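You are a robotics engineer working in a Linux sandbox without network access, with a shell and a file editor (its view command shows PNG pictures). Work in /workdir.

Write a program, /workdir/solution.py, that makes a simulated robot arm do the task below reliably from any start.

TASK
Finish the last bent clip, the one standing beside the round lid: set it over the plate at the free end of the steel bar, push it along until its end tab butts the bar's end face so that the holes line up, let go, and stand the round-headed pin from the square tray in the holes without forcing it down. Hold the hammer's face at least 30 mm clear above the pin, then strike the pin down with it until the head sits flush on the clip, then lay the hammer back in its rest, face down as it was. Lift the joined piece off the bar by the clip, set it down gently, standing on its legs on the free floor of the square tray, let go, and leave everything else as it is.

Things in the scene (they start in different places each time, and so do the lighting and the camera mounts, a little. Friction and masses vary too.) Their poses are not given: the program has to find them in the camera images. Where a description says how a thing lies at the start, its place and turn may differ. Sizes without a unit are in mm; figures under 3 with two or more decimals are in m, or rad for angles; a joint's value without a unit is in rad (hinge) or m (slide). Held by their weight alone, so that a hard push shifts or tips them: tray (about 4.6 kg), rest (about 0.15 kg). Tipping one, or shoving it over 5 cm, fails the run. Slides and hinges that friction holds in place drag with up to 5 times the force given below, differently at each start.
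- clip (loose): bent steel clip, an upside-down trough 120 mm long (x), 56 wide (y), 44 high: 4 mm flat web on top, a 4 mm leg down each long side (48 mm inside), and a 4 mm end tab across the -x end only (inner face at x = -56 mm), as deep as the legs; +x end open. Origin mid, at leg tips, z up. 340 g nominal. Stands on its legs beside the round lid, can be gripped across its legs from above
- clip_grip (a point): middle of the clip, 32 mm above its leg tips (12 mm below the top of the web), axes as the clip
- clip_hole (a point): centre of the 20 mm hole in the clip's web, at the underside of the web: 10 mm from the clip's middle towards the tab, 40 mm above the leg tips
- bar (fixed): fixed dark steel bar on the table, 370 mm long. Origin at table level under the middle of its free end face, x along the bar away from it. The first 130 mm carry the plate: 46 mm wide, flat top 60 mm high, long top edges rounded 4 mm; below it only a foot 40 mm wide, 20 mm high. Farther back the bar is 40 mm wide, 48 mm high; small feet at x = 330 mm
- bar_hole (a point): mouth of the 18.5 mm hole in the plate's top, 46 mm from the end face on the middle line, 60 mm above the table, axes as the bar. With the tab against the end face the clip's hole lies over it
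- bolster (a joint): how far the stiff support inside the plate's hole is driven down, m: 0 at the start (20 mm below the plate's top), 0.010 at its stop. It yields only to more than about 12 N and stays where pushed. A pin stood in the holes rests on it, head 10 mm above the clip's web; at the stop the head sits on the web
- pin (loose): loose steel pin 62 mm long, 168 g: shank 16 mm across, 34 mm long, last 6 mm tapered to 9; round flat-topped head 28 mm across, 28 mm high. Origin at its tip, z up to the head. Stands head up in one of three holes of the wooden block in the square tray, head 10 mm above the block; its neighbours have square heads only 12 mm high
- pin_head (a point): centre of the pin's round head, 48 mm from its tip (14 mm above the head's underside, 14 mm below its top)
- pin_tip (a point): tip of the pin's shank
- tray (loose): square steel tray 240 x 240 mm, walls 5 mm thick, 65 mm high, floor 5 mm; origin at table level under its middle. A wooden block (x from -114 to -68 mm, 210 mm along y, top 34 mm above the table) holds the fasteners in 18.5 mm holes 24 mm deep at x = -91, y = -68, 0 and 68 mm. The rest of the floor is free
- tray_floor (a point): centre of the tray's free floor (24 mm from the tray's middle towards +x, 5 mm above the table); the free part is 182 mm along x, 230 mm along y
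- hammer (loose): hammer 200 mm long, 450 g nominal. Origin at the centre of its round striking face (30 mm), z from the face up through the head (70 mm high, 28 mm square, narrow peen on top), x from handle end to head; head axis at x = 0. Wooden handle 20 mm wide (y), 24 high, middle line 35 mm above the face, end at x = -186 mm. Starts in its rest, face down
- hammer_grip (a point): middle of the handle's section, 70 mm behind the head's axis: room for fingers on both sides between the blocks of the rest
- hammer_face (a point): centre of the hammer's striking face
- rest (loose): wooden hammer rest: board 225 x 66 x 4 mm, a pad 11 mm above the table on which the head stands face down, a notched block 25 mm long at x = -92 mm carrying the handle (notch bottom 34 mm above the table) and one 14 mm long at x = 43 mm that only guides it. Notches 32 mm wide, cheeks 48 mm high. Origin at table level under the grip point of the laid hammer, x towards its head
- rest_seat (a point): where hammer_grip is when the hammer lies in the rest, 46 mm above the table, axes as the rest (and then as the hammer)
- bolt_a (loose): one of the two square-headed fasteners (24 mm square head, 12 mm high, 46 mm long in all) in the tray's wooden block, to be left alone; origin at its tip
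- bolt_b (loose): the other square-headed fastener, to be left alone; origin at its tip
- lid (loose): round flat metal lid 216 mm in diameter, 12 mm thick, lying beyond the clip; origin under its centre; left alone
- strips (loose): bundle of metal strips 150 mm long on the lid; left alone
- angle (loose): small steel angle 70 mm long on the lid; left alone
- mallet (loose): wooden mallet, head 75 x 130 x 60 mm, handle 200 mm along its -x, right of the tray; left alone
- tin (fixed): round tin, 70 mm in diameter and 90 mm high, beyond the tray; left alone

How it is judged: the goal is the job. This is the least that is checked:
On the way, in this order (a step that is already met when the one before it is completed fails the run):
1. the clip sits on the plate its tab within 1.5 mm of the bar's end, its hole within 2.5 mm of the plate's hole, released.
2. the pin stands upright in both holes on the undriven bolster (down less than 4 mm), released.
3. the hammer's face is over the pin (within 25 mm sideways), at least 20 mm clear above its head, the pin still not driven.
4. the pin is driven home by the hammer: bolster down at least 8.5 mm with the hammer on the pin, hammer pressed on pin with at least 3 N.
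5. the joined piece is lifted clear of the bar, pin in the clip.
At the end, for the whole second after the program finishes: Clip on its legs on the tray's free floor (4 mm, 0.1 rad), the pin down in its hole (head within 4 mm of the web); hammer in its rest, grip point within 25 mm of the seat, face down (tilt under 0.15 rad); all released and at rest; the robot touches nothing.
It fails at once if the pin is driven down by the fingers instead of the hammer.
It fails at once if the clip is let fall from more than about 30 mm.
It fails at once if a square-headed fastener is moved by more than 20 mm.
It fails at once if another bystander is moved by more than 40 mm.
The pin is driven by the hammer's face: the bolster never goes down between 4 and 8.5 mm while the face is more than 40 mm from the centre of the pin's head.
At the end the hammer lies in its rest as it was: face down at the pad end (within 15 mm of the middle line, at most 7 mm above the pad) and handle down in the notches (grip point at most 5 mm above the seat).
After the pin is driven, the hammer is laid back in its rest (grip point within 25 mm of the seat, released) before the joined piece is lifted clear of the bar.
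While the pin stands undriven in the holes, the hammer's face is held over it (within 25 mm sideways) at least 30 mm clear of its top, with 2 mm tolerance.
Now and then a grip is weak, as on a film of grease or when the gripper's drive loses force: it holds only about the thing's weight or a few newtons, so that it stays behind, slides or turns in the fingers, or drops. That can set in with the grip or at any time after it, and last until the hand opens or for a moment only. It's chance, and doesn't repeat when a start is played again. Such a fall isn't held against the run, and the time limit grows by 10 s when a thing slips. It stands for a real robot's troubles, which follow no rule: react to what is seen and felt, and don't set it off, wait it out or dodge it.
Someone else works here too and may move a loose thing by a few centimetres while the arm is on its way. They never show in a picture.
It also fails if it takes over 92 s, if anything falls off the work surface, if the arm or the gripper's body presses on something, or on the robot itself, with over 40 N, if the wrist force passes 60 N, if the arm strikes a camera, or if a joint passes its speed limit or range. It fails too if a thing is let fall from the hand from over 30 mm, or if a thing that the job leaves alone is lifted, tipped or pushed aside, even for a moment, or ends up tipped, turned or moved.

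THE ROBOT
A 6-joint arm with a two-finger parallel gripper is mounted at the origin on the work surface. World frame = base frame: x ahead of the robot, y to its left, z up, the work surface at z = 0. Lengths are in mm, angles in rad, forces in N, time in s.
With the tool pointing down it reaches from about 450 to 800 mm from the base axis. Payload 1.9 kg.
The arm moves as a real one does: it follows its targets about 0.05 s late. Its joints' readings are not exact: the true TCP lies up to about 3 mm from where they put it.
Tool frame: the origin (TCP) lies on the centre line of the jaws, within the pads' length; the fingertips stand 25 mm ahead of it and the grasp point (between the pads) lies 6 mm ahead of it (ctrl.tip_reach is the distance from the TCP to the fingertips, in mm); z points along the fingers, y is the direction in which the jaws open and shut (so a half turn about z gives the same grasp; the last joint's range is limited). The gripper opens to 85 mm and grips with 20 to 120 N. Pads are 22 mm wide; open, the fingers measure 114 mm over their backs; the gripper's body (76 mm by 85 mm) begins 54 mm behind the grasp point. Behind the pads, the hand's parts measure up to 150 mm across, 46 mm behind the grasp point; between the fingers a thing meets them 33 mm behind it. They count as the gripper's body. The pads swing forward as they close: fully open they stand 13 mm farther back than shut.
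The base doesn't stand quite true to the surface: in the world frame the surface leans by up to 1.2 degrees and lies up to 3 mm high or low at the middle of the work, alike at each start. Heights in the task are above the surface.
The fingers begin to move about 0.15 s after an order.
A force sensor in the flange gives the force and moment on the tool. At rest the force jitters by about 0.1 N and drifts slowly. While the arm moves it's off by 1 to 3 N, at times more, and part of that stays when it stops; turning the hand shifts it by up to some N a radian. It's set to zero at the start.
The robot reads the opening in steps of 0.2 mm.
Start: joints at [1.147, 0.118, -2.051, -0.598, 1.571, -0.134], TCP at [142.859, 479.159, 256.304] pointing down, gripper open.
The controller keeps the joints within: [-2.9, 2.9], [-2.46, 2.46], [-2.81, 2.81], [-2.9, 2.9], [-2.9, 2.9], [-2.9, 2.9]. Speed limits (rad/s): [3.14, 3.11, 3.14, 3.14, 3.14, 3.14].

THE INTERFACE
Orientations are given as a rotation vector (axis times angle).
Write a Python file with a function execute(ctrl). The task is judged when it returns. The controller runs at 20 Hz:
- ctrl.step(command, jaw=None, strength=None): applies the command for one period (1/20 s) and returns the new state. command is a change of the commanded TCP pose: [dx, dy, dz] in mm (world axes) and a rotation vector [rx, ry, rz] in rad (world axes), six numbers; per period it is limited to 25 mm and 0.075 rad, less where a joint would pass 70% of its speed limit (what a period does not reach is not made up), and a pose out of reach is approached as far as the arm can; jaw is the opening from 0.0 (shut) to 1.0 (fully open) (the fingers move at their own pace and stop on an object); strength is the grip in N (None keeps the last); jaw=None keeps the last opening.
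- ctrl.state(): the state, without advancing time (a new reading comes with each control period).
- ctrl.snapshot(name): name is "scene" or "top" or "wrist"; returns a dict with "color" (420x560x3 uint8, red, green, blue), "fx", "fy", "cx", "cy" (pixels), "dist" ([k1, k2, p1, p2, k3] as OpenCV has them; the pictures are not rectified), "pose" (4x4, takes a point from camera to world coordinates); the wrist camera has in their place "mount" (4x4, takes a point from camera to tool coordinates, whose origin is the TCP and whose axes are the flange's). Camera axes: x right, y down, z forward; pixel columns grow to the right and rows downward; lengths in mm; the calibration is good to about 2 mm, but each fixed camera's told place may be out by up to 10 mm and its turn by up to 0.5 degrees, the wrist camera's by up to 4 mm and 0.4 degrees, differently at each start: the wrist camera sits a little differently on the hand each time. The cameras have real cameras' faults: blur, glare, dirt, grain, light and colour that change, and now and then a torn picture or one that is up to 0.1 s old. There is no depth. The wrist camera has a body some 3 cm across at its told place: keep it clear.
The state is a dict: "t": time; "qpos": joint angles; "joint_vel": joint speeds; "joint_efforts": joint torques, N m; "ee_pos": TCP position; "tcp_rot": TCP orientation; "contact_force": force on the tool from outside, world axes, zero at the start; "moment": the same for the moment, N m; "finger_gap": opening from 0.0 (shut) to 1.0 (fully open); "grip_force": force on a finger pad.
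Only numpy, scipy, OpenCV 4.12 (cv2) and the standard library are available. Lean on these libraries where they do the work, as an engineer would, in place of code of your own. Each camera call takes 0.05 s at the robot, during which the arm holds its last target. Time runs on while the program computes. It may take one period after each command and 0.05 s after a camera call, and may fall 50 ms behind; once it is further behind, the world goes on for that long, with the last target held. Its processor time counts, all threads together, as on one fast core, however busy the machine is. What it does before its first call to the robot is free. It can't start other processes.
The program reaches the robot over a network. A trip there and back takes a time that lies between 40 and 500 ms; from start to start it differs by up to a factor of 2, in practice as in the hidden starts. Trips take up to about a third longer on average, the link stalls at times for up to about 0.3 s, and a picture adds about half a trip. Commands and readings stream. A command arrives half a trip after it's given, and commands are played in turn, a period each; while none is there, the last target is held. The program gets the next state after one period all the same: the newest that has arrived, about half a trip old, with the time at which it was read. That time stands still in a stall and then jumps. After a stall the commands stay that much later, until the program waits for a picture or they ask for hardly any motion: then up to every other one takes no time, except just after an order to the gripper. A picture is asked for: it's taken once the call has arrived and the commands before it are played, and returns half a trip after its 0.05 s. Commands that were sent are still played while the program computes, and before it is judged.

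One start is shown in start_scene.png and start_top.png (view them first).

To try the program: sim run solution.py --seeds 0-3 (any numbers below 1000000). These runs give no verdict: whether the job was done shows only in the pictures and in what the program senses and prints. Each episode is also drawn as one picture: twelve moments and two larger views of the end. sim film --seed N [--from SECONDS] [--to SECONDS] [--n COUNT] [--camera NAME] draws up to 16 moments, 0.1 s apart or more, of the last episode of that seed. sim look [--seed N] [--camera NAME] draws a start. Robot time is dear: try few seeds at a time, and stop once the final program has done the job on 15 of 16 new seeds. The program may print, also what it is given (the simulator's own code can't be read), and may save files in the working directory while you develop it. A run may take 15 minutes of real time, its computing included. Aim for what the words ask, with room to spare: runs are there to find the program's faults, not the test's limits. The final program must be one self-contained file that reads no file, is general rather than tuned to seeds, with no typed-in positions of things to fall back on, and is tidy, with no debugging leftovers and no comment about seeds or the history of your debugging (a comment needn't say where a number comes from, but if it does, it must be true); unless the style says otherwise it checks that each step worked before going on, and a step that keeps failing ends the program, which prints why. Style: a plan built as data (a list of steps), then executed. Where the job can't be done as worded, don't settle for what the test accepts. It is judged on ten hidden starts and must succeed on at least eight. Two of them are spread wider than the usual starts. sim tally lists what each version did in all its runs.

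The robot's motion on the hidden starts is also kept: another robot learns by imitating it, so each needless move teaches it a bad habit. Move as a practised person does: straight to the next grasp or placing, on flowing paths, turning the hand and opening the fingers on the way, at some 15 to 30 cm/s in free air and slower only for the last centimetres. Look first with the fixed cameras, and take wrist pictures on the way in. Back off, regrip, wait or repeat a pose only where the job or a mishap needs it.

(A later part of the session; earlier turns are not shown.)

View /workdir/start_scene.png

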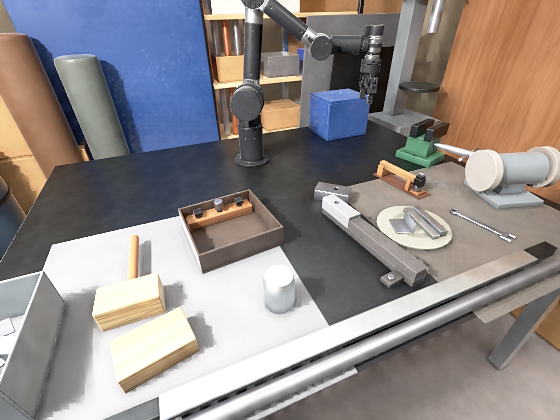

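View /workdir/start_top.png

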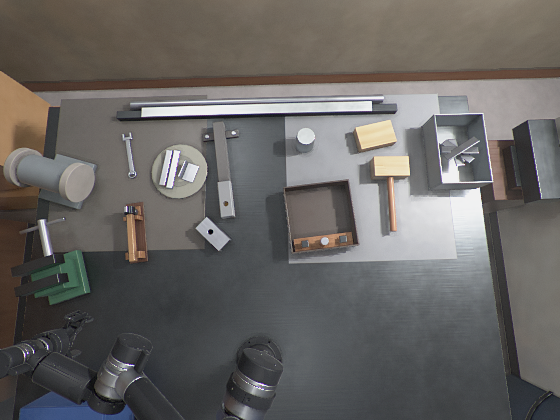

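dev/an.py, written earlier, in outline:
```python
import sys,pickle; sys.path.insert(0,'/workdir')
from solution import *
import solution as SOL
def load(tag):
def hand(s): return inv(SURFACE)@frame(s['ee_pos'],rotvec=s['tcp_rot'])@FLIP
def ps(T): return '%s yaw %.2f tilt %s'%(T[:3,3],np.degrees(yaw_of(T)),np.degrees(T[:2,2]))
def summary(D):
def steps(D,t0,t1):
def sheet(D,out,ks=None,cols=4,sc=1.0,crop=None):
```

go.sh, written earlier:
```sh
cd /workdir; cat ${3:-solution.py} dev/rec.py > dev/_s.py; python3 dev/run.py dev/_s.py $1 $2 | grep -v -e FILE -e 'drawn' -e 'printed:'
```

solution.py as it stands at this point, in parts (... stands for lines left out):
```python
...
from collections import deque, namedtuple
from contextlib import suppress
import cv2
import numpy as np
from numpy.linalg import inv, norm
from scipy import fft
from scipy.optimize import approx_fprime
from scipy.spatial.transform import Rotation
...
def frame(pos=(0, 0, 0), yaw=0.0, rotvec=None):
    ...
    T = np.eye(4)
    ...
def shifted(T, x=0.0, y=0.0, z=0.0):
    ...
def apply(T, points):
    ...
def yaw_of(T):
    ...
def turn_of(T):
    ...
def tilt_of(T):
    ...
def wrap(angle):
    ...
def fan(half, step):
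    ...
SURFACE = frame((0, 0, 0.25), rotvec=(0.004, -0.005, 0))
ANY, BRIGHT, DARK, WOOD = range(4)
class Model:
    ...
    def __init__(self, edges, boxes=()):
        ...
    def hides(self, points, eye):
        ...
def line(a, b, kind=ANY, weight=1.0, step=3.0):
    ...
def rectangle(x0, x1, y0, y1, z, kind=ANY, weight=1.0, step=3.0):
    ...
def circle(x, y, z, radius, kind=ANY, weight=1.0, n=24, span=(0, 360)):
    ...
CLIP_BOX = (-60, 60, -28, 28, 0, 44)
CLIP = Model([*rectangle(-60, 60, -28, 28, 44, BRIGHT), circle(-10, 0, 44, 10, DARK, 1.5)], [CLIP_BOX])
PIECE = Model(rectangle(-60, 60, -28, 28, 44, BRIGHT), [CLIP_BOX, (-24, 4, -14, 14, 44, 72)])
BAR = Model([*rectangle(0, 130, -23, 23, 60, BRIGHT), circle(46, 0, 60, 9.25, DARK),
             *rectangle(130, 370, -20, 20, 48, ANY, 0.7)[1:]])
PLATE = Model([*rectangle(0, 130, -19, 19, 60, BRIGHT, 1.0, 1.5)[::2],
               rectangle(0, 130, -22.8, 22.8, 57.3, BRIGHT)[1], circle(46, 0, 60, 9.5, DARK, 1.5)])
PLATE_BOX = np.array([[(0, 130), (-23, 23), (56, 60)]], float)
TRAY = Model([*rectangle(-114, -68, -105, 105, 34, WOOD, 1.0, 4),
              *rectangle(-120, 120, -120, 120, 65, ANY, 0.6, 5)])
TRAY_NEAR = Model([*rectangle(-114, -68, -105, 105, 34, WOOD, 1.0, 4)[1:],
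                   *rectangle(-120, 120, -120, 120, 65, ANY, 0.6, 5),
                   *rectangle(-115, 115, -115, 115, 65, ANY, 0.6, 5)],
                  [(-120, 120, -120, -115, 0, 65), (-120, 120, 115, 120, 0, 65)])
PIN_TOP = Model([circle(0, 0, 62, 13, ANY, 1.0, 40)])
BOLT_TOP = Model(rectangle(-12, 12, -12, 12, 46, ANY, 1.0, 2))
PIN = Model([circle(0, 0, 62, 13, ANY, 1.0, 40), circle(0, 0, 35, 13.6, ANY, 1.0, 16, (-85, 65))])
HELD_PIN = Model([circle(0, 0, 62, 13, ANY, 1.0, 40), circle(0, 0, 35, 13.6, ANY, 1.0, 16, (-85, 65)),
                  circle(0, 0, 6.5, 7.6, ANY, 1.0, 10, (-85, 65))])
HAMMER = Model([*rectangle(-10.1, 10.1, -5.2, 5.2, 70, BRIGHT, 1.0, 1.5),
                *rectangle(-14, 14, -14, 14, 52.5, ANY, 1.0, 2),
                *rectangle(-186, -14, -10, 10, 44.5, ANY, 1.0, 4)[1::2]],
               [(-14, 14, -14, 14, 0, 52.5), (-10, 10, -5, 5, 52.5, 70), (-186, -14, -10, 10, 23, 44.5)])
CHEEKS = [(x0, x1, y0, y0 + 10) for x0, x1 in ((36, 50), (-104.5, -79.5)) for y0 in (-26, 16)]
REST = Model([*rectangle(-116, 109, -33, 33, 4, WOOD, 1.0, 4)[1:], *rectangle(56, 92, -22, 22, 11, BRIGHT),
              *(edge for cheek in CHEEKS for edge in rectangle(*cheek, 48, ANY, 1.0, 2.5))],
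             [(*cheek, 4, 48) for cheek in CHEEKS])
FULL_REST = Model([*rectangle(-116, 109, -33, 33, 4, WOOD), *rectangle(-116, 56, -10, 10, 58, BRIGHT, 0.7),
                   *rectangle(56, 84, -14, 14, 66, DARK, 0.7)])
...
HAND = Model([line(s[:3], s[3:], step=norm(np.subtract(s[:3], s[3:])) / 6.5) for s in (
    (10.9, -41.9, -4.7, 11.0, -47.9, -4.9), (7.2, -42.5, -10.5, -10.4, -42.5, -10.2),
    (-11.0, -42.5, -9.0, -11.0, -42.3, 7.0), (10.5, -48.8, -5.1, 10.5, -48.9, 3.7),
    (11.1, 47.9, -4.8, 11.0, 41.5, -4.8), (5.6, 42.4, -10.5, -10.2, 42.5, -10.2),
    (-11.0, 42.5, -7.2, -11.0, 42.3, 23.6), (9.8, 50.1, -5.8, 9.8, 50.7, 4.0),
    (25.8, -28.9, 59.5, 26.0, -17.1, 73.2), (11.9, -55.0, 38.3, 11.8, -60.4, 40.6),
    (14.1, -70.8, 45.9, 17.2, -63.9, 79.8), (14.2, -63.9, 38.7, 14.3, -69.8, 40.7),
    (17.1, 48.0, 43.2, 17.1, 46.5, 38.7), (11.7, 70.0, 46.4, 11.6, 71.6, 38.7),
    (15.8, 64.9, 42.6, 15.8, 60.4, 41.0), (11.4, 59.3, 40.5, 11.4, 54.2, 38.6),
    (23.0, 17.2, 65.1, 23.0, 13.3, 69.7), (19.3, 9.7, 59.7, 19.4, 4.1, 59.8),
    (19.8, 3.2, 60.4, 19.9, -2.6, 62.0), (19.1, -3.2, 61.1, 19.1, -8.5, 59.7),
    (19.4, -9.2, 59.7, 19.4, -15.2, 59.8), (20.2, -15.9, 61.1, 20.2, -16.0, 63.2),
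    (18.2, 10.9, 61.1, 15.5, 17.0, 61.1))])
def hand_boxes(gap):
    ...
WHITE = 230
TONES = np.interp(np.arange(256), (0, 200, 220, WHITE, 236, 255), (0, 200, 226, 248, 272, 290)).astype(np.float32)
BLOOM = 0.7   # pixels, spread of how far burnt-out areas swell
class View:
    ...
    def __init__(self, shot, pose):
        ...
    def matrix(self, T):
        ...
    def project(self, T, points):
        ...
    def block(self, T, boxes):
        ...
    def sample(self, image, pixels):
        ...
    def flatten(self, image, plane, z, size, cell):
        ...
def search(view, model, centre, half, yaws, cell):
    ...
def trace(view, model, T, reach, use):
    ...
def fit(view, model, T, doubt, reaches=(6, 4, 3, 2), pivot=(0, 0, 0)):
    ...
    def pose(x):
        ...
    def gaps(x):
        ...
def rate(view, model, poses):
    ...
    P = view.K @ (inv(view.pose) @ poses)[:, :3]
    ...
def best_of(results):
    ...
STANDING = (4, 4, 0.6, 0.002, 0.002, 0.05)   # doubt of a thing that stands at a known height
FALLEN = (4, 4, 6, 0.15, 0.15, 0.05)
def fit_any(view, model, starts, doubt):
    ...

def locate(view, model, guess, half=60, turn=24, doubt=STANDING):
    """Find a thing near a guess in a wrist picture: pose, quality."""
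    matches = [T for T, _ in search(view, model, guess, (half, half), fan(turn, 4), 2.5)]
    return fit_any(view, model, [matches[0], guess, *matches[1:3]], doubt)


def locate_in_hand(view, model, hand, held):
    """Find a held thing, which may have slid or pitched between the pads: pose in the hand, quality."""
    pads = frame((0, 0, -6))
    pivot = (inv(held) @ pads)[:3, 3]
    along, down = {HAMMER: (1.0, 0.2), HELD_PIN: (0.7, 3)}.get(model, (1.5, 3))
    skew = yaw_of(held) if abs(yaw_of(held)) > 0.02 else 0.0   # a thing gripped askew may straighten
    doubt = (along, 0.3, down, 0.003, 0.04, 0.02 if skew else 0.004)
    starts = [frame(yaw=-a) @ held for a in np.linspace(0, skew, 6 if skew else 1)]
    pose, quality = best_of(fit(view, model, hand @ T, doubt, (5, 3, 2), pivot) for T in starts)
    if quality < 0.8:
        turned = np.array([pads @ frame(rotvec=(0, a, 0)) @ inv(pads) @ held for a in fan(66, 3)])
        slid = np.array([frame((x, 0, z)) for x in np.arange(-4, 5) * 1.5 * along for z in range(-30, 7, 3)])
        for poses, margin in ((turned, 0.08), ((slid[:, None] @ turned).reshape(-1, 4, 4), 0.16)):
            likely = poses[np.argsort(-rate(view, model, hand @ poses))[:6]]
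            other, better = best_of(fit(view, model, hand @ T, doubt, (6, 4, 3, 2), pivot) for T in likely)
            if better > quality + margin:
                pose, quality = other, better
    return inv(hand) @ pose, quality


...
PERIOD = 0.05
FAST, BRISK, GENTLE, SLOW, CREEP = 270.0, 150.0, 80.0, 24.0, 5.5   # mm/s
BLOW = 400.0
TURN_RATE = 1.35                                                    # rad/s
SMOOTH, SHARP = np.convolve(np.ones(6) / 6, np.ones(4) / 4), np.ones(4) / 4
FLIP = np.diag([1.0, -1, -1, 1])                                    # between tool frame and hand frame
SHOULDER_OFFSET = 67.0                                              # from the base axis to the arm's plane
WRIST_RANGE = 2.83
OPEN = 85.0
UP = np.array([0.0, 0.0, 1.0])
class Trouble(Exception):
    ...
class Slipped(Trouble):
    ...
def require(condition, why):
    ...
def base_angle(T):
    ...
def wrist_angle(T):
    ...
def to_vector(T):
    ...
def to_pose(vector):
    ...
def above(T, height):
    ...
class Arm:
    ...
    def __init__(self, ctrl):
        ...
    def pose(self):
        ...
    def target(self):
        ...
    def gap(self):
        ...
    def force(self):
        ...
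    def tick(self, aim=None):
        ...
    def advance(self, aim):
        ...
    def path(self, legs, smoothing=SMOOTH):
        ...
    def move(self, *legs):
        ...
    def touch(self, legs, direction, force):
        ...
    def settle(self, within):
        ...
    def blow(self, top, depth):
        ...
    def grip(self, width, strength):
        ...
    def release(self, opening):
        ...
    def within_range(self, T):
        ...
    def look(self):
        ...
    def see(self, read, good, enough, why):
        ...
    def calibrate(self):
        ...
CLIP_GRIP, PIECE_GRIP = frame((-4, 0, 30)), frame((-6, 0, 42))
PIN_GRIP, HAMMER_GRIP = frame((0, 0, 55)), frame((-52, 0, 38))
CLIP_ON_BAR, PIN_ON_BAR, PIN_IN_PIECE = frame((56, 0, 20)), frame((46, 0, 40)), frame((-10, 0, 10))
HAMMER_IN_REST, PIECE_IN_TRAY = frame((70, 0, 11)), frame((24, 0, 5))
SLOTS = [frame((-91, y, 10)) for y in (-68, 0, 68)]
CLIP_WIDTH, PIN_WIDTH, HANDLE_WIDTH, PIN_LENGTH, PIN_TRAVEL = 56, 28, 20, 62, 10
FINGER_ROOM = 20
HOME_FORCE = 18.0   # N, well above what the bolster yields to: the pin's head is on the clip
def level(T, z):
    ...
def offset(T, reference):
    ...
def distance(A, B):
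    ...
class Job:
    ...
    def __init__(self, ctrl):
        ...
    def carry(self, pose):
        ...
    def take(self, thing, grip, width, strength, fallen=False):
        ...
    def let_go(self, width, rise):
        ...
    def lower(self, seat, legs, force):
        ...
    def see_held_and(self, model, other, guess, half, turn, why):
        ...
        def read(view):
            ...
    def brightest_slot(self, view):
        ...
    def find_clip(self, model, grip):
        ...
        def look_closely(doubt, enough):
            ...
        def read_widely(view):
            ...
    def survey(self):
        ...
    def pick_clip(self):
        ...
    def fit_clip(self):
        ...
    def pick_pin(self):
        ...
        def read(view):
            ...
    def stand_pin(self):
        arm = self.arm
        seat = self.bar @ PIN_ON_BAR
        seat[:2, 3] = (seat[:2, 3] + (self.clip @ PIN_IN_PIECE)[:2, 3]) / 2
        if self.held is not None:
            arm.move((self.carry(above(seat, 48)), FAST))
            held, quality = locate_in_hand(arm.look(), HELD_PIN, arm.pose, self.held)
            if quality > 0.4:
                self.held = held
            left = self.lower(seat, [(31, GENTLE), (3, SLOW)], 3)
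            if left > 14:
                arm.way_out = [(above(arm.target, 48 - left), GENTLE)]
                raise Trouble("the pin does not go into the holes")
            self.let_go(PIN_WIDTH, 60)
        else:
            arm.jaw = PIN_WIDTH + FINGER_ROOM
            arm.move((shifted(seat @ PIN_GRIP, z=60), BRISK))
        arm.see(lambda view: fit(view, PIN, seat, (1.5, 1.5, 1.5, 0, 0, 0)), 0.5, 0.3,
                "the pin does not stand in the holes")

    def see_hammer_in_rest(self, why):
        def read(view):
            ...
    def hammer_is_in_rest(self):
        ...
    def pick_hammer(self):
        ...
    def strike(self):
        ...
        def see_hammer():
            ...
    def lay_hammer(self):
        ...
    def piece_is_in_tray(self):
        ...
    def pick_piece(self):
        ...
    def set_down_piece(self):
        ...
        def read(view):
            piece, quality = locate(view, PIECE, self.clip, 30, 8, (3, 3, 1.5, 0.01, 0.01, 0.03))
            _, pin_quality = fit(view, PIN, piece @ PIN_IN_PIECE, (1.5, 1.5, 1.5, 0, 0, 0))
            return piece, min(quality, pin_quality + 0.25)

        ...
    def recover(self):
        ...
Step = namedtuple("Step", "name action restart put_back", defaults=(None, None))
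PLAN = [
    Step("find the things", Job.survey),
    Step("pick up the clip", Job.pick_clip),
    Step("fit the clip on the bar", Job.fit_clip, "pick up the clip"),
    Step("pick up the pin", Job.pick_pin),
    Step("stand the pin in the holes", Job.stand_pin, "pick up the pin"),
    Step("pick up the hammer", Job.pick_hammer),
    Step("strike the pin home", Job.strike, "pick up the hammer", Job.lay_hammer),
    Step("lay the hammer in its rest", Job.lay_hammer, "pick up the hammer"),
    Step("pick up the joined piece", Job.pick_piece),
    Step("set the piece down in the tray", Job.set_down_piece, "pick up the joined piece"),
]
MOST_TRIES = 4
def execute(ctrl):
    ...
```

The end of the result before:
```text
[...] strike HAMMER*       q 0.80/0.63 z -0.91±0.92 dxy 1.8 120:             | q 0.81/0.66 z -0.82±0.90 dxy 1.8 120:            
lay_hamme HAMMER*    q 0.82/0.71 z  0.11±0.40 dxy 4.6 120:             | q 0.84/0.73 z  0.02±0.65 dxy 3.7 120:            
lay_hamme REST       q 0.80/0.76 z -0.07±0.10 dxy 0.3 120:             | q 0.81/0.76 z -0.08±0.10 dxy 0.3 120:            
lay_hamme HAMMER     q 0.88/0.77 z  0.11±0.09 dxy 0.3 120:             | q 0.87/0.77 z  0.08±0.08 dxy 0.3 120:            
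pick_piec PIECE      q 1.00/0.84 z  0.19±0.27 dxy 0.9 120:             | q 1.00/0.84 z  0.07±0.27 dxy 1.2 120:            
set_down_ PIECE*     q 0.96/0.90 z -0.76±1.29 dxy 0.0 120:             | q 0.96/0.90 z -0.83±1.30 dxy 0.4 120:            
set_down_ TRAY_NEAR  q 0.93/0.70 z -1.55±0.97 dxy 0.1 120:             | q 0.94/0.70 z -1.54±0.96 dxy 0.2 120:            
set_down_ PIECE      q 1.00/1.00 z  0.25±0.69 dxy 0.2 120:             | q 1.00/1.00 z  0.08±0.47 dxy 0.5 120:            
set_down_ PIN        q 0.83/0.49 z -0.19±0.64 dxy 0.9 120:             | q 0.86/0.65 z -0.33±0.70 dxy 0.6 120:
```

```bash
cd /workdir && python3 - <<'EOF'
s=open('solution.py').read()
def rep(a,b):
    global s
    assert s.count(a)==1,(s.count(a),a)
    s=s.replace(a,b)
rep('''def locate_in_hand''','''def pin_shows(view, pin, web):
    """How surely the pin stands there, in the hole of a web that lies `web` above its tip."""
    hole = view.sample(view.rgb, view.project(pin, circle(0, 0, web, 5)[0]))
    covered = hole.min() > TONES[WHITE] - 25   # in a burnt-out picture that is all that shows of it
    return max(fit(view, PIN, pin, (1.5, 1.5, 1.5, 0, 0, 0))[1], 0.6 * covered)


def locate_in_hand''')
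rep('''        arm.see(lambda view: fit(view, PIN, seat, (1.5, 1.5, 1.5, 0, 0, 0)), 0.5, 0.3,
                "the pin does not stand in the holes")''','''        arm.see(lambda view: (seat, pin_shows(view, seat, 24)), 0.5, 0.3, "the pin does not stand in the holes")''')
rep('''            _, pin_quality = fit(view, PIN, piece @ PIN_IN_PIECE, (1.5, 1.5, 1.5, 0, 0, 0))
            return piece, min(quality, pin_quality + 0.25)''','''            return piece, min(quality, pin_shows(view, piece @ PIN_IN_PIECE, 34) + 0.2)''')
open('solution.py','w').write(s)
EOF
(cat solution.py; echo "PLAN[1:]=[]") > dev/x4.py; bash dev/go.sh 200-259 s dev/x4.py | grep -v -e peaks -e 'ran (' -e Done; cat > dev/t14.py <<'EOF'
import sys,glob; sys.path.insert(0,'dev')
from an import *
import v9
for i in range(200,260):
    D=load('s_%d'%i); w=D['snap'][0][1]['color']; tp=D['snap'][1][1]['color']
    g=w.mean(2).astype('f4'); noise=np.median(abs(g-cv2.medianBlur(g,5))); gs=cv2.GaussianBlur(g,(0,0),.7); G=lambda a:np.percentile(np.hypot(cv2.Sobel(a,-1,1,0),cv2.Sobel(a,-1,0,1)),99.5)
    sharp=G(gs)/G(cv2.GaussianBlur(g,(0,0),3))
    H=max([f for f in D['fit'] if f[0]=='HAND'],key=lambda f:f[5])
    class C:
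        def snapshot(s,n): return D['snap'][0][1]
        def state(s): return D['snap'][0][2]
    a,b=Arm(C()),v9.Arm(C()); a.calibrate(); b.calibrate()
    print(i,'sat %.2f med %3.0f noise %.1f sharp %.2f top %3.0f hand %.2f dm %.1f'%((w.min(2)>222).mean(),np.median(g),noise,sharp,np.median(tp),H[5],norm((a.mount-b.mount)[:3,3])),' '.join('%s %.2f (%3.0f,%4.0f,%4.0f)'%(f[0][:4],f[5],*f[4][:2,3],np.degrees(yaw_of(f[4]))) for f in D['fit'] if f[0]!='HAND'))
EOF
python3 dev/t14.py
```

```text
60 run

200 sat 0.03 med 161 noise 1.7 sharp 2.08 top  97 hand 0.93 dm 0.0 BAR 1.00 (473,  11,  -5) TRAY 0.92 (505,-300,  -2) FULL 0.84 (384, 459,   0) CLIP 1.00 (527, 175,  39)
201 sat 0.04 med 107 noise 1.7 sharp 1.94 top 103 hand 1.00 dm 0.0 BAR 1.00 (473, -10,   1) TRAY 0.92 (534,-237,   1) FULL 0.82 (360, 455,  28) CLIP 1.00 (378, 322,-144)
202 sat 0.03 med 137 noise 0.7 sharp 2.20 top  99 hand 0.95 dm 0.1 BAR 1.00 (491, -54,   3) TRAY 0.92 (507,-327,   3) FULL 0.73 (485, 402, -13) CLIP 1.00 (448, 235,  63)
203 sat 0.01 med 122 noise 0.0 sharp 2.21 top 105 hand 0.76 dm 0.0 BAR 1.00 (485,   4,  -4) TRAY 0.94 (560,-326,  -4) FULL 0.77 (443, 472, -16) CLIP 1.00 (546, 192, -40)
204 sat 0.03 med 111 noise 1.0 sharp 1.92 top  96 hand 0.97 dm 0.1 BAR 1.00 (488, -10,  -5) TRAY 0.91 (513,-255,  -5) FULL 0.82 (426, 340, -11) CLIP 1.00 (523, 120,-130)
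205 sat 0.02 med 120 noise 0.3 sharp 2.03 top 100 hand 0.85 dm 0.0 BAR 1.00 (516,  -5,  -5) TRAY 0.92 (594,-304,   1) FULL 0.76 (521, 416,  -3) CLIP 1.00 (436, 153,  18)
206 sat 0.04 med 116 noise 4.0 sharp 1.88 top  96 hand 0.92 dm 0.0 BAR 0.99 (470, 124,  -3) TRAY 0.83 (475,-282,   5) FULL 0.83 (346, 364,  24) CLIP 1.00 (500, 245,  30)
207 sat 0.03 med 149 noise 3.3 sharp 2.27 top  84 hand 0.86 dm 0.0 BAR 1.00 (438,  43,   1) TRAY 0.91 (580,-218,   1) FULL 0.83 (383, 338,  22) CLIP 1.00 (441, 179,  38)
208 sat 0.02 med 106 noise 4.3 sharp 2.01 top 120 hand 0.96 dm 0.1 BAR 1.00 (524,  30,   1) TRAY 0.89 (566,-350,   5) FULL 0.79 (434, 490,  -5) CLIP 1.00 (469, 177,  67)
209 sat 0.04 med  97 noise 0.3 sharp 1.73 top 119 hand 0.91 dm 0.0 BAR 0.99 (497,   7,  -9) TRAY 0.92 (472,-256,   5) FULL 0.78 (552, 313,   9) CLIP 1.00 (535, 108, 147)
210 sat 0.01 med 116 noise 1.3 sharp 1.92 top  92 hand 0.89 dm 0.1 BAR 1.00 (497,  -6,   2) TRAY 0.95 (606,-355,   5) FULL 0.80 (421, 454,  25) CLIP 1.00 (515, 226,  -7)
211 sat 0.01 med 115 noise 0.7 sharp 1.95 top 108 hand 0.93 dm 0.0 BAR 1.00 (457, -28,   2) TRAY 0.82 (564,-228,  -4) FULL 0.80 (442, 364,   7) CLIP 1.00 (469, 197, 178)
212 sat 0.01 med 117 noise 0.7 sharp 1.97 top 117 hand 0.89 dm 0.1 BAR 0.97 (492,  88,   5) TRAY 0.94 (550,-362,   6) FULL 0.79 (492, 446,  -5) CLIP 1.00 (467, 235, 105)
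213 sat 0.10 med 171 noise 0.3 sharp 1.84 top  94 hand 0.90 dm 0.2 BAR 1.00 (495, -23,  -1) TRAY 0.94 (504,-286,   4) FULL 0.78 (397, 489,  -3) CLIP 1.00 (540, 318,  -8)
214 sat 0.17 med 186 noise 0.0 sharp 2.27 top 134 hand 0.97 dm 0.1 BAR 1.00 (454,  28,   7) TRAY 0.85 (471,-165,  -3) FULL 0.81 (476, 362,  16) CLIP 1.00 (464, 230,  -5)
215 sat 0.02 med 117 noise 2.0 sharp 1.93 top 118 hand 0.91 dm 0.1 BAR 1.00 (498,  55,   6) TRAY 0.90 (535,-176,  -3) FULL 0.81 (417, 408, -21) CLIP 1.00 (473, 250, 165)
216 sat 0.00 med 109 noise 0.7 sharp 1.93 top  98 hand 0.80 dm 0.1 BAR 1.00 (467, -11,   2) TRAY 0.93 (478,-371,  -0) FULL 0.83 (423, 346, -10) CLIP 1.00 (383, 221,-117)
217 sat 0.01 med 119 noise 0.0 sharp 2.09 top  99 hand 0.93 dm 0.1 BAR 0.99 (460,  48,   3) TRAY 0.93 (508,-390,   3) FULL 0.79 (395, 500,   4) CLIP 1.00 (449, 213,-167)
218 sat 0.06 med 161 noise 1.3 sharp 2.04 top  95 hand 0.97 dm 0.2 BAR 1.00 (502,  21,   2) TRAY 0.90 (561,-249,  -0) FULL 0.81 (464, 291,   1) CLIP 1.00 (540, 159, -63)
219 sat 0.04 med 148 noise 0.3 sharp 2.20 top 100 hand 0.95 dm 0.2 BAR 1.00 (443,   8,   9) TRAY 0.85 (537,-215,  -5) FULL 0.80 (364, 303,   1) CLIP 1.00 (450, 142,-159)
220 sat 0.03 med 140 noise 1.7 sharp 2.02 top  93 hand 0.76 dm 0.0 BAR 1.00 (429, -40,   7) TRAY 0.98 (505,-366,  -2) FULL 0.77 (366, 427,  19) CLIP 1.00 (443, 121,  26)
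221 sat 0.04 med  97 noise 0.3 sharp 1.75 top  96 hand 0.99 dm 0.2 BAR 0.99 (464,  31,   3) TRAY 0.98 (517,-226,   5) FULL 0.86 (400, 507,   8) CLIP 1.00 (469, 306,   5)
222 sat 0.03 med 121 noise 0.3 sharp 2.08 top 100 hand 0.78 dm 0.2 BAR 0.99 (439,  -3,   7) TRAY 0.79 (589,-190,  -4) FULL 0.79 (372, 460,  25) CLIP 1.00 (433, 231,-150)
223 sat 0.02 med 134 noise 1.7 sharp 1.97 top  98 hand 0.91 dm 0.1 BAR 0.99 (493,  73,  -3) TRAY 0.94 (538,-317,   5) FULL 0.75 (495, 421,  -3) CLIP 1.00 (455, 284,  93)
224 sat 0.02 med 127 noise 10.7 sharp 1.97 top 127 hand 0.87 dm 0.1 BAR 0.99 (486,  56,  -6) TRAY 0.90 (522,-317,   5) FULL 0.81 (513, 382,  13) CLIP 1.00 (402, 184,-111)
225 sat 0.00 med 110 noise 0.3 sharp 2.06 top  98 hand 0.90 dm 0.0 BAR 1.00 (478,  44,  -5) TRAY 0.88 (517,-229,  -5) FULL 0.80 (447, 448, -15) CLIP 1.00 (436, 178,-128)
226 sat 0.03 med 131 noise 1.3 sharp 1.99 top 101 hand 0.96 dm 0.0 BAR 1.00 (483, -75,   6) TRAY 0.97 (527,-265,   1) FULL 0.77 (395, 440,   8) CLIP 1.00 (381, 298,-147)
227 sat 0.03 med 118 noise 11.0 sharp 2.13 top 100 hand 0.78 dm 0.0 BAR 0.99 (486,  75,  -2) TRAY 0.85 (483,-300,   4) FULL 0.86 (376, 389,   8) CLIP 1.00 (416, 187,  80)
228 sat 0.03 med 134 noise 0.3 sharp 2.06 top 102 hand 0.96 dm 0.1 BAR 1.00 (464,   9,  -4) TRAY 0.87 (556,-312,  -2) FULL 0.84 (533, 402,  -9) CLIP 1.00 (446, 225,  29)
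229 sat 0.01 med 140 noise 0.7 sharp 2.00 top 100 hand 0.87 dm 0.1 BAR 0.99 (499,  54,  -3) TRAY 0.87 (590,-352,  -5) FULL 0.78 (451, 348,   9) CLIP 1.00 (546, 217, -44)
230 sat 0.00 med 104 noise 0.0 sharp 1.98 top 104 hand 0.75 dm 0.1 BAR 1.00 (444, -21,   9) TRAY 0.96 (517,-217,  -5) FULL 0.81 (385, 478,  14) CLIP 1.00 (369, 326,-132)
231 sat 0.02 med 110 noise 0.3 sharp 2.30 top 149 hand 0.90 dm 0.0 BAR 1.00 (495, -36,  -2) TRAY 0.93 (553,-223,   4) FULL 0.76 (380, 425,  19) CLIP 1.00 (481,  88, 141)
232 sat 0.02 med 141 noise 0.3 sharp 2.17 top 100 hand 0.83 dm 0.0 BAR 0.97 (479, 128,  -5) TRAY 0.93 (463,-275,   3) FULL 0.79 (454, 442,   0) CLIP 1.00 (473, 311,-126)
233 sat 0.03 med 128 noise 1.0 sharp 2.00 top 147 hand 0.98 dm 0.1 BAR 1.00 (481,  50,  -1) TRAY 0.97 (502,-168,   4) FULL 0.81 (400, 383, -21) CLIP 1.00 (404, 147,  68)
234 sat 0.04 med 131 noise 0.3 sharp 2.00 top  89 hand 0.84 dm 0.1 BAR 1.00 (464, -21,  -4) TRAY 0.87 (519,-383,   4) FULL 0.81 (370, 450,  17) CLIP 1.00 (423, 285,-111)
235 sat 0.06 med 146 noise 0.3 sharp 2.29 top 110 hand 0.76 dm 0.1 BAR 1.00 (434,  39,  -7) TRAY 0.94 (567,-231,   1) FULL 0.84 (378, 467,  19) CLIP 1.00 (423, 264, -11)
236 sat 0.04 med 150 noise 0.3 sharp 1.91 top  93 hand 0.92 dm 0.1 BAR 0.93 (490, -54,   4) TRAY 0.89 (575,-339,  -2) FULL 0.82 (406, 468,  25) CLIP 1.00 (477, 107,-132)
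237 sat 0.04 med 115 noise 7.0 sharp 2.18 top 142 hand 0.92 dm 0.1 BAR 1.00 (472, -10,   5) TRAY 0.94 (489,-334,  -6) FULL 0.79 (430, 405,   2) CLIP 1.00 (418, 271,  87)
238 sat 0.02 med 139 noise 1.0 sharp 2.21 top  96 hand 0.91 dm 0.0 BAR 1.00 (486, -38,   1) TRAY 0.96 (481,-250,  -2) FULL 0.78 (395, 391,  32) CLIP 1.00 (448, 164, -27)
239 sat 0.01 med 112 noise 0.3 sharp 2.06 top 186 hand 0.88 dm 0.0 BAR 0.97 (511, -10,  -2) TRAY 0.90 (541,-248,  -5) FULL 0.81 (370, 438,  22) CLIP 1.00 (491,  71,  37)
240 sat 0.01 med 132 noise 1.0 sharp 2.11 top 110 hand 0.92 dm 0.0 BAR 0.99 (500,  67,  -2) TRAY 0.98 (581,-311,  -2) FULL 0.81 (375, 352,  26) CLIP 1.00 (502, 266,  -4)
241 sat 0.00 med 115 noise 1.7 sharp 1.94 top 120 hand 0.77 dm 0.0 BAR 0.99 (500, -33,  -1) TRAY 0.82 (476,-240,   2) FULL 0.79 (480, 357, -14) CLIP 1.00 (443, 218, 130)
242 sat 0.04 med 134 noise 1.7 sharp 2.00 top  87 hand 0.97 dm 0.0 BAR 1.00 (465,  50,  -6) TRAY 0.92 (501,-196,  -2) FULL 0.78 (479, 422,  12) CLIP 1.00 (393, 295,-149)
243 sat 0.01 med 102 noise 0.3 sharp 1.98 top 148 hand 0.92 dm 0.1 BAR 0.99 (494, 110,   7) TRAY 0.97 (489,-139,   5) FULL 0.84 (390, 293,  12) CLIP 1.00 (509, 212,   7)
244 sat 0.03 med 125 noise 0.0 sharp 2.07 top  97 hand 0.74 dm 0.9 BAR 1.00 (486, -11,   3) TRAY 0.87 (514,-355,  -1) FULL 0.77 (515, 301,   5) CLIP 1.00 (399, 195,-170)
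245 sat 0.03 med 155 noise 2.0 sharp 2.14 top  97 hand 0.80 dm 0.0 BAR 1.00 (502,  87,  -6) TRAY 0.95 (575,-213,  -2) FULL 0.83 (381, 427,  24) CLIP 1.00 (490, 272, 143)
246 sat 0.02 med 114 noise 0.3 sharp 1.92 top  91 hand 0.88 dm 0.0 BAR 1.00 (495, -30,  -4) TRAY 0.95 (593,-266,  -1) FULL 0.84 (515, 268, -27) CLIP 1.00 (399, 199, 123)
247 sat 0.01 med 113 noise 0.3 sharp 2.37 top 140 hand 0.76 dm 0.0 BAR 1.00 (447,  12,   1) TRAY 0.91 (544,-201,  -1) FULL 0.80 (453, 282,  13) CLIP 1.00 (432, 165, 176)
248 sat 0.01 med 112 noise 1.7 sharp 2.07 top 137 hand 0.94 dm 0.0 BAR 0.99 (490,  35,   5) TRAY 0.95 (510,-338,   0) FULL 0.61 (413, 478,  -1) CLIP 1.00 (452, 196,   3)
249 sat 0.03 med 105 noise 0.3 sharp 1.98 top  91 hand 0.97 dm 0.1 BAR 1.00 (427,  -4,  -8) TRAY 0.94 (513,-234,  -1) FULL 0.80 (512, 330, -25) CLIP 1.00 (413, 230, -95)
250 sat 0.01 med 110 noise 0.3 sharp 1.92 top 116 hand 0.94 dm 0.1 BAR 1.00 (466, 120,  -5) TRAY 0.94 (604,-184,  -3) FULL 0.79 (354, 352, -19) CLIP 1.00 (406, 193,  82)
251 sat 0.01 med 129 noise 1.3 sharp 2.17 top  98 hand 0.86 dm 0.1 BAR 1.00 (504, -23,  -2) TRAY 0.95 (593,-215,   5) FULL 0.78 (404, 436,   5) CLIP 1.00 (464, 314, 173)
252 sat 0.06 med 166 noise 0.0 sharp 2.33 top  92 hand 0.68 dm 0.1 BAR 1.00 (463,  27,   1) TRAY 0.85 (595,-255,   6) FULL 0.72 (469, 355,  24) CLIP 1.00 (464, 230,-130)
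253 sat 0.04 med 103 noise 1.0 sharp 1.91 top  88 hand 0.76 dm 0.1 BAR 1.00 (442,  -5,   3) TRAY 0.80 (570,-261,  -3) FULL 0.80 (512, 413, -13) CLIP 1.00 (408, 317, 138)
254 sat 0.03 med 119 noise 0.3 sharp 2.07 top  96 hand 0.90 dm 0.1 BAR 1.00 (501, -16,  -6) TRAY 0.96 (491,-361,  -5) FULL 0.83 (412, 390,   4) CLIP 1.00 (406, 183,-102)
255 sat 0.02 med 131 noise 2.3 sharp 1.90 top 100 hand 0.89 dm 0.1 BAR 1.00 (430, -38,   1) TRAY 0.90 (467,-306,   2) FULL 0.78 (396, 459,  -3) CLIP 1.00 (446, 184,-166)
256 sat 0.02 med 139 noise 0.7 sharp 1.95 top  88 hand 0.96 dm 0.1 BAR 0.99 (508,  -2,  -0) TRAY 0.96 (483,-283,   3) FULL 0.77 (510, 397, -28) CLIP 1.00 (472, 113,-114)
257 sat 0.05 med 157 noise 0.3 sharp 2.07 top  87 hand 0.92 dm 0.1 BAR 1.00 (436,  24,   7) TRAY 0.99 (520,-388,  -1) FULL 0.82 (495, 400,   8) CLIP 1.00 (399, 215, 120)
258 sat 0.00 med 111 noise 0.0 sharp 2.09 top 132 hand 0.92 dm 0.0 BAR 0.98 (494,  -0,  -6) TRAY 0.95 (468,-300,  -3) FULL 0.76 (407, 478,  12) CLIP 1.00 (425, 150,   3)
259 sat 0.00 med 108 noise 0.7 sharp 1.85 top  90 hand 0.91 dm 0.0 BAR 1.00 (493, -66,   3) TRAY 0.85 (540,-372,   1) FULL 0.81 (432, 435,  23) CLIP 1.00 (471, 151, -82)
```

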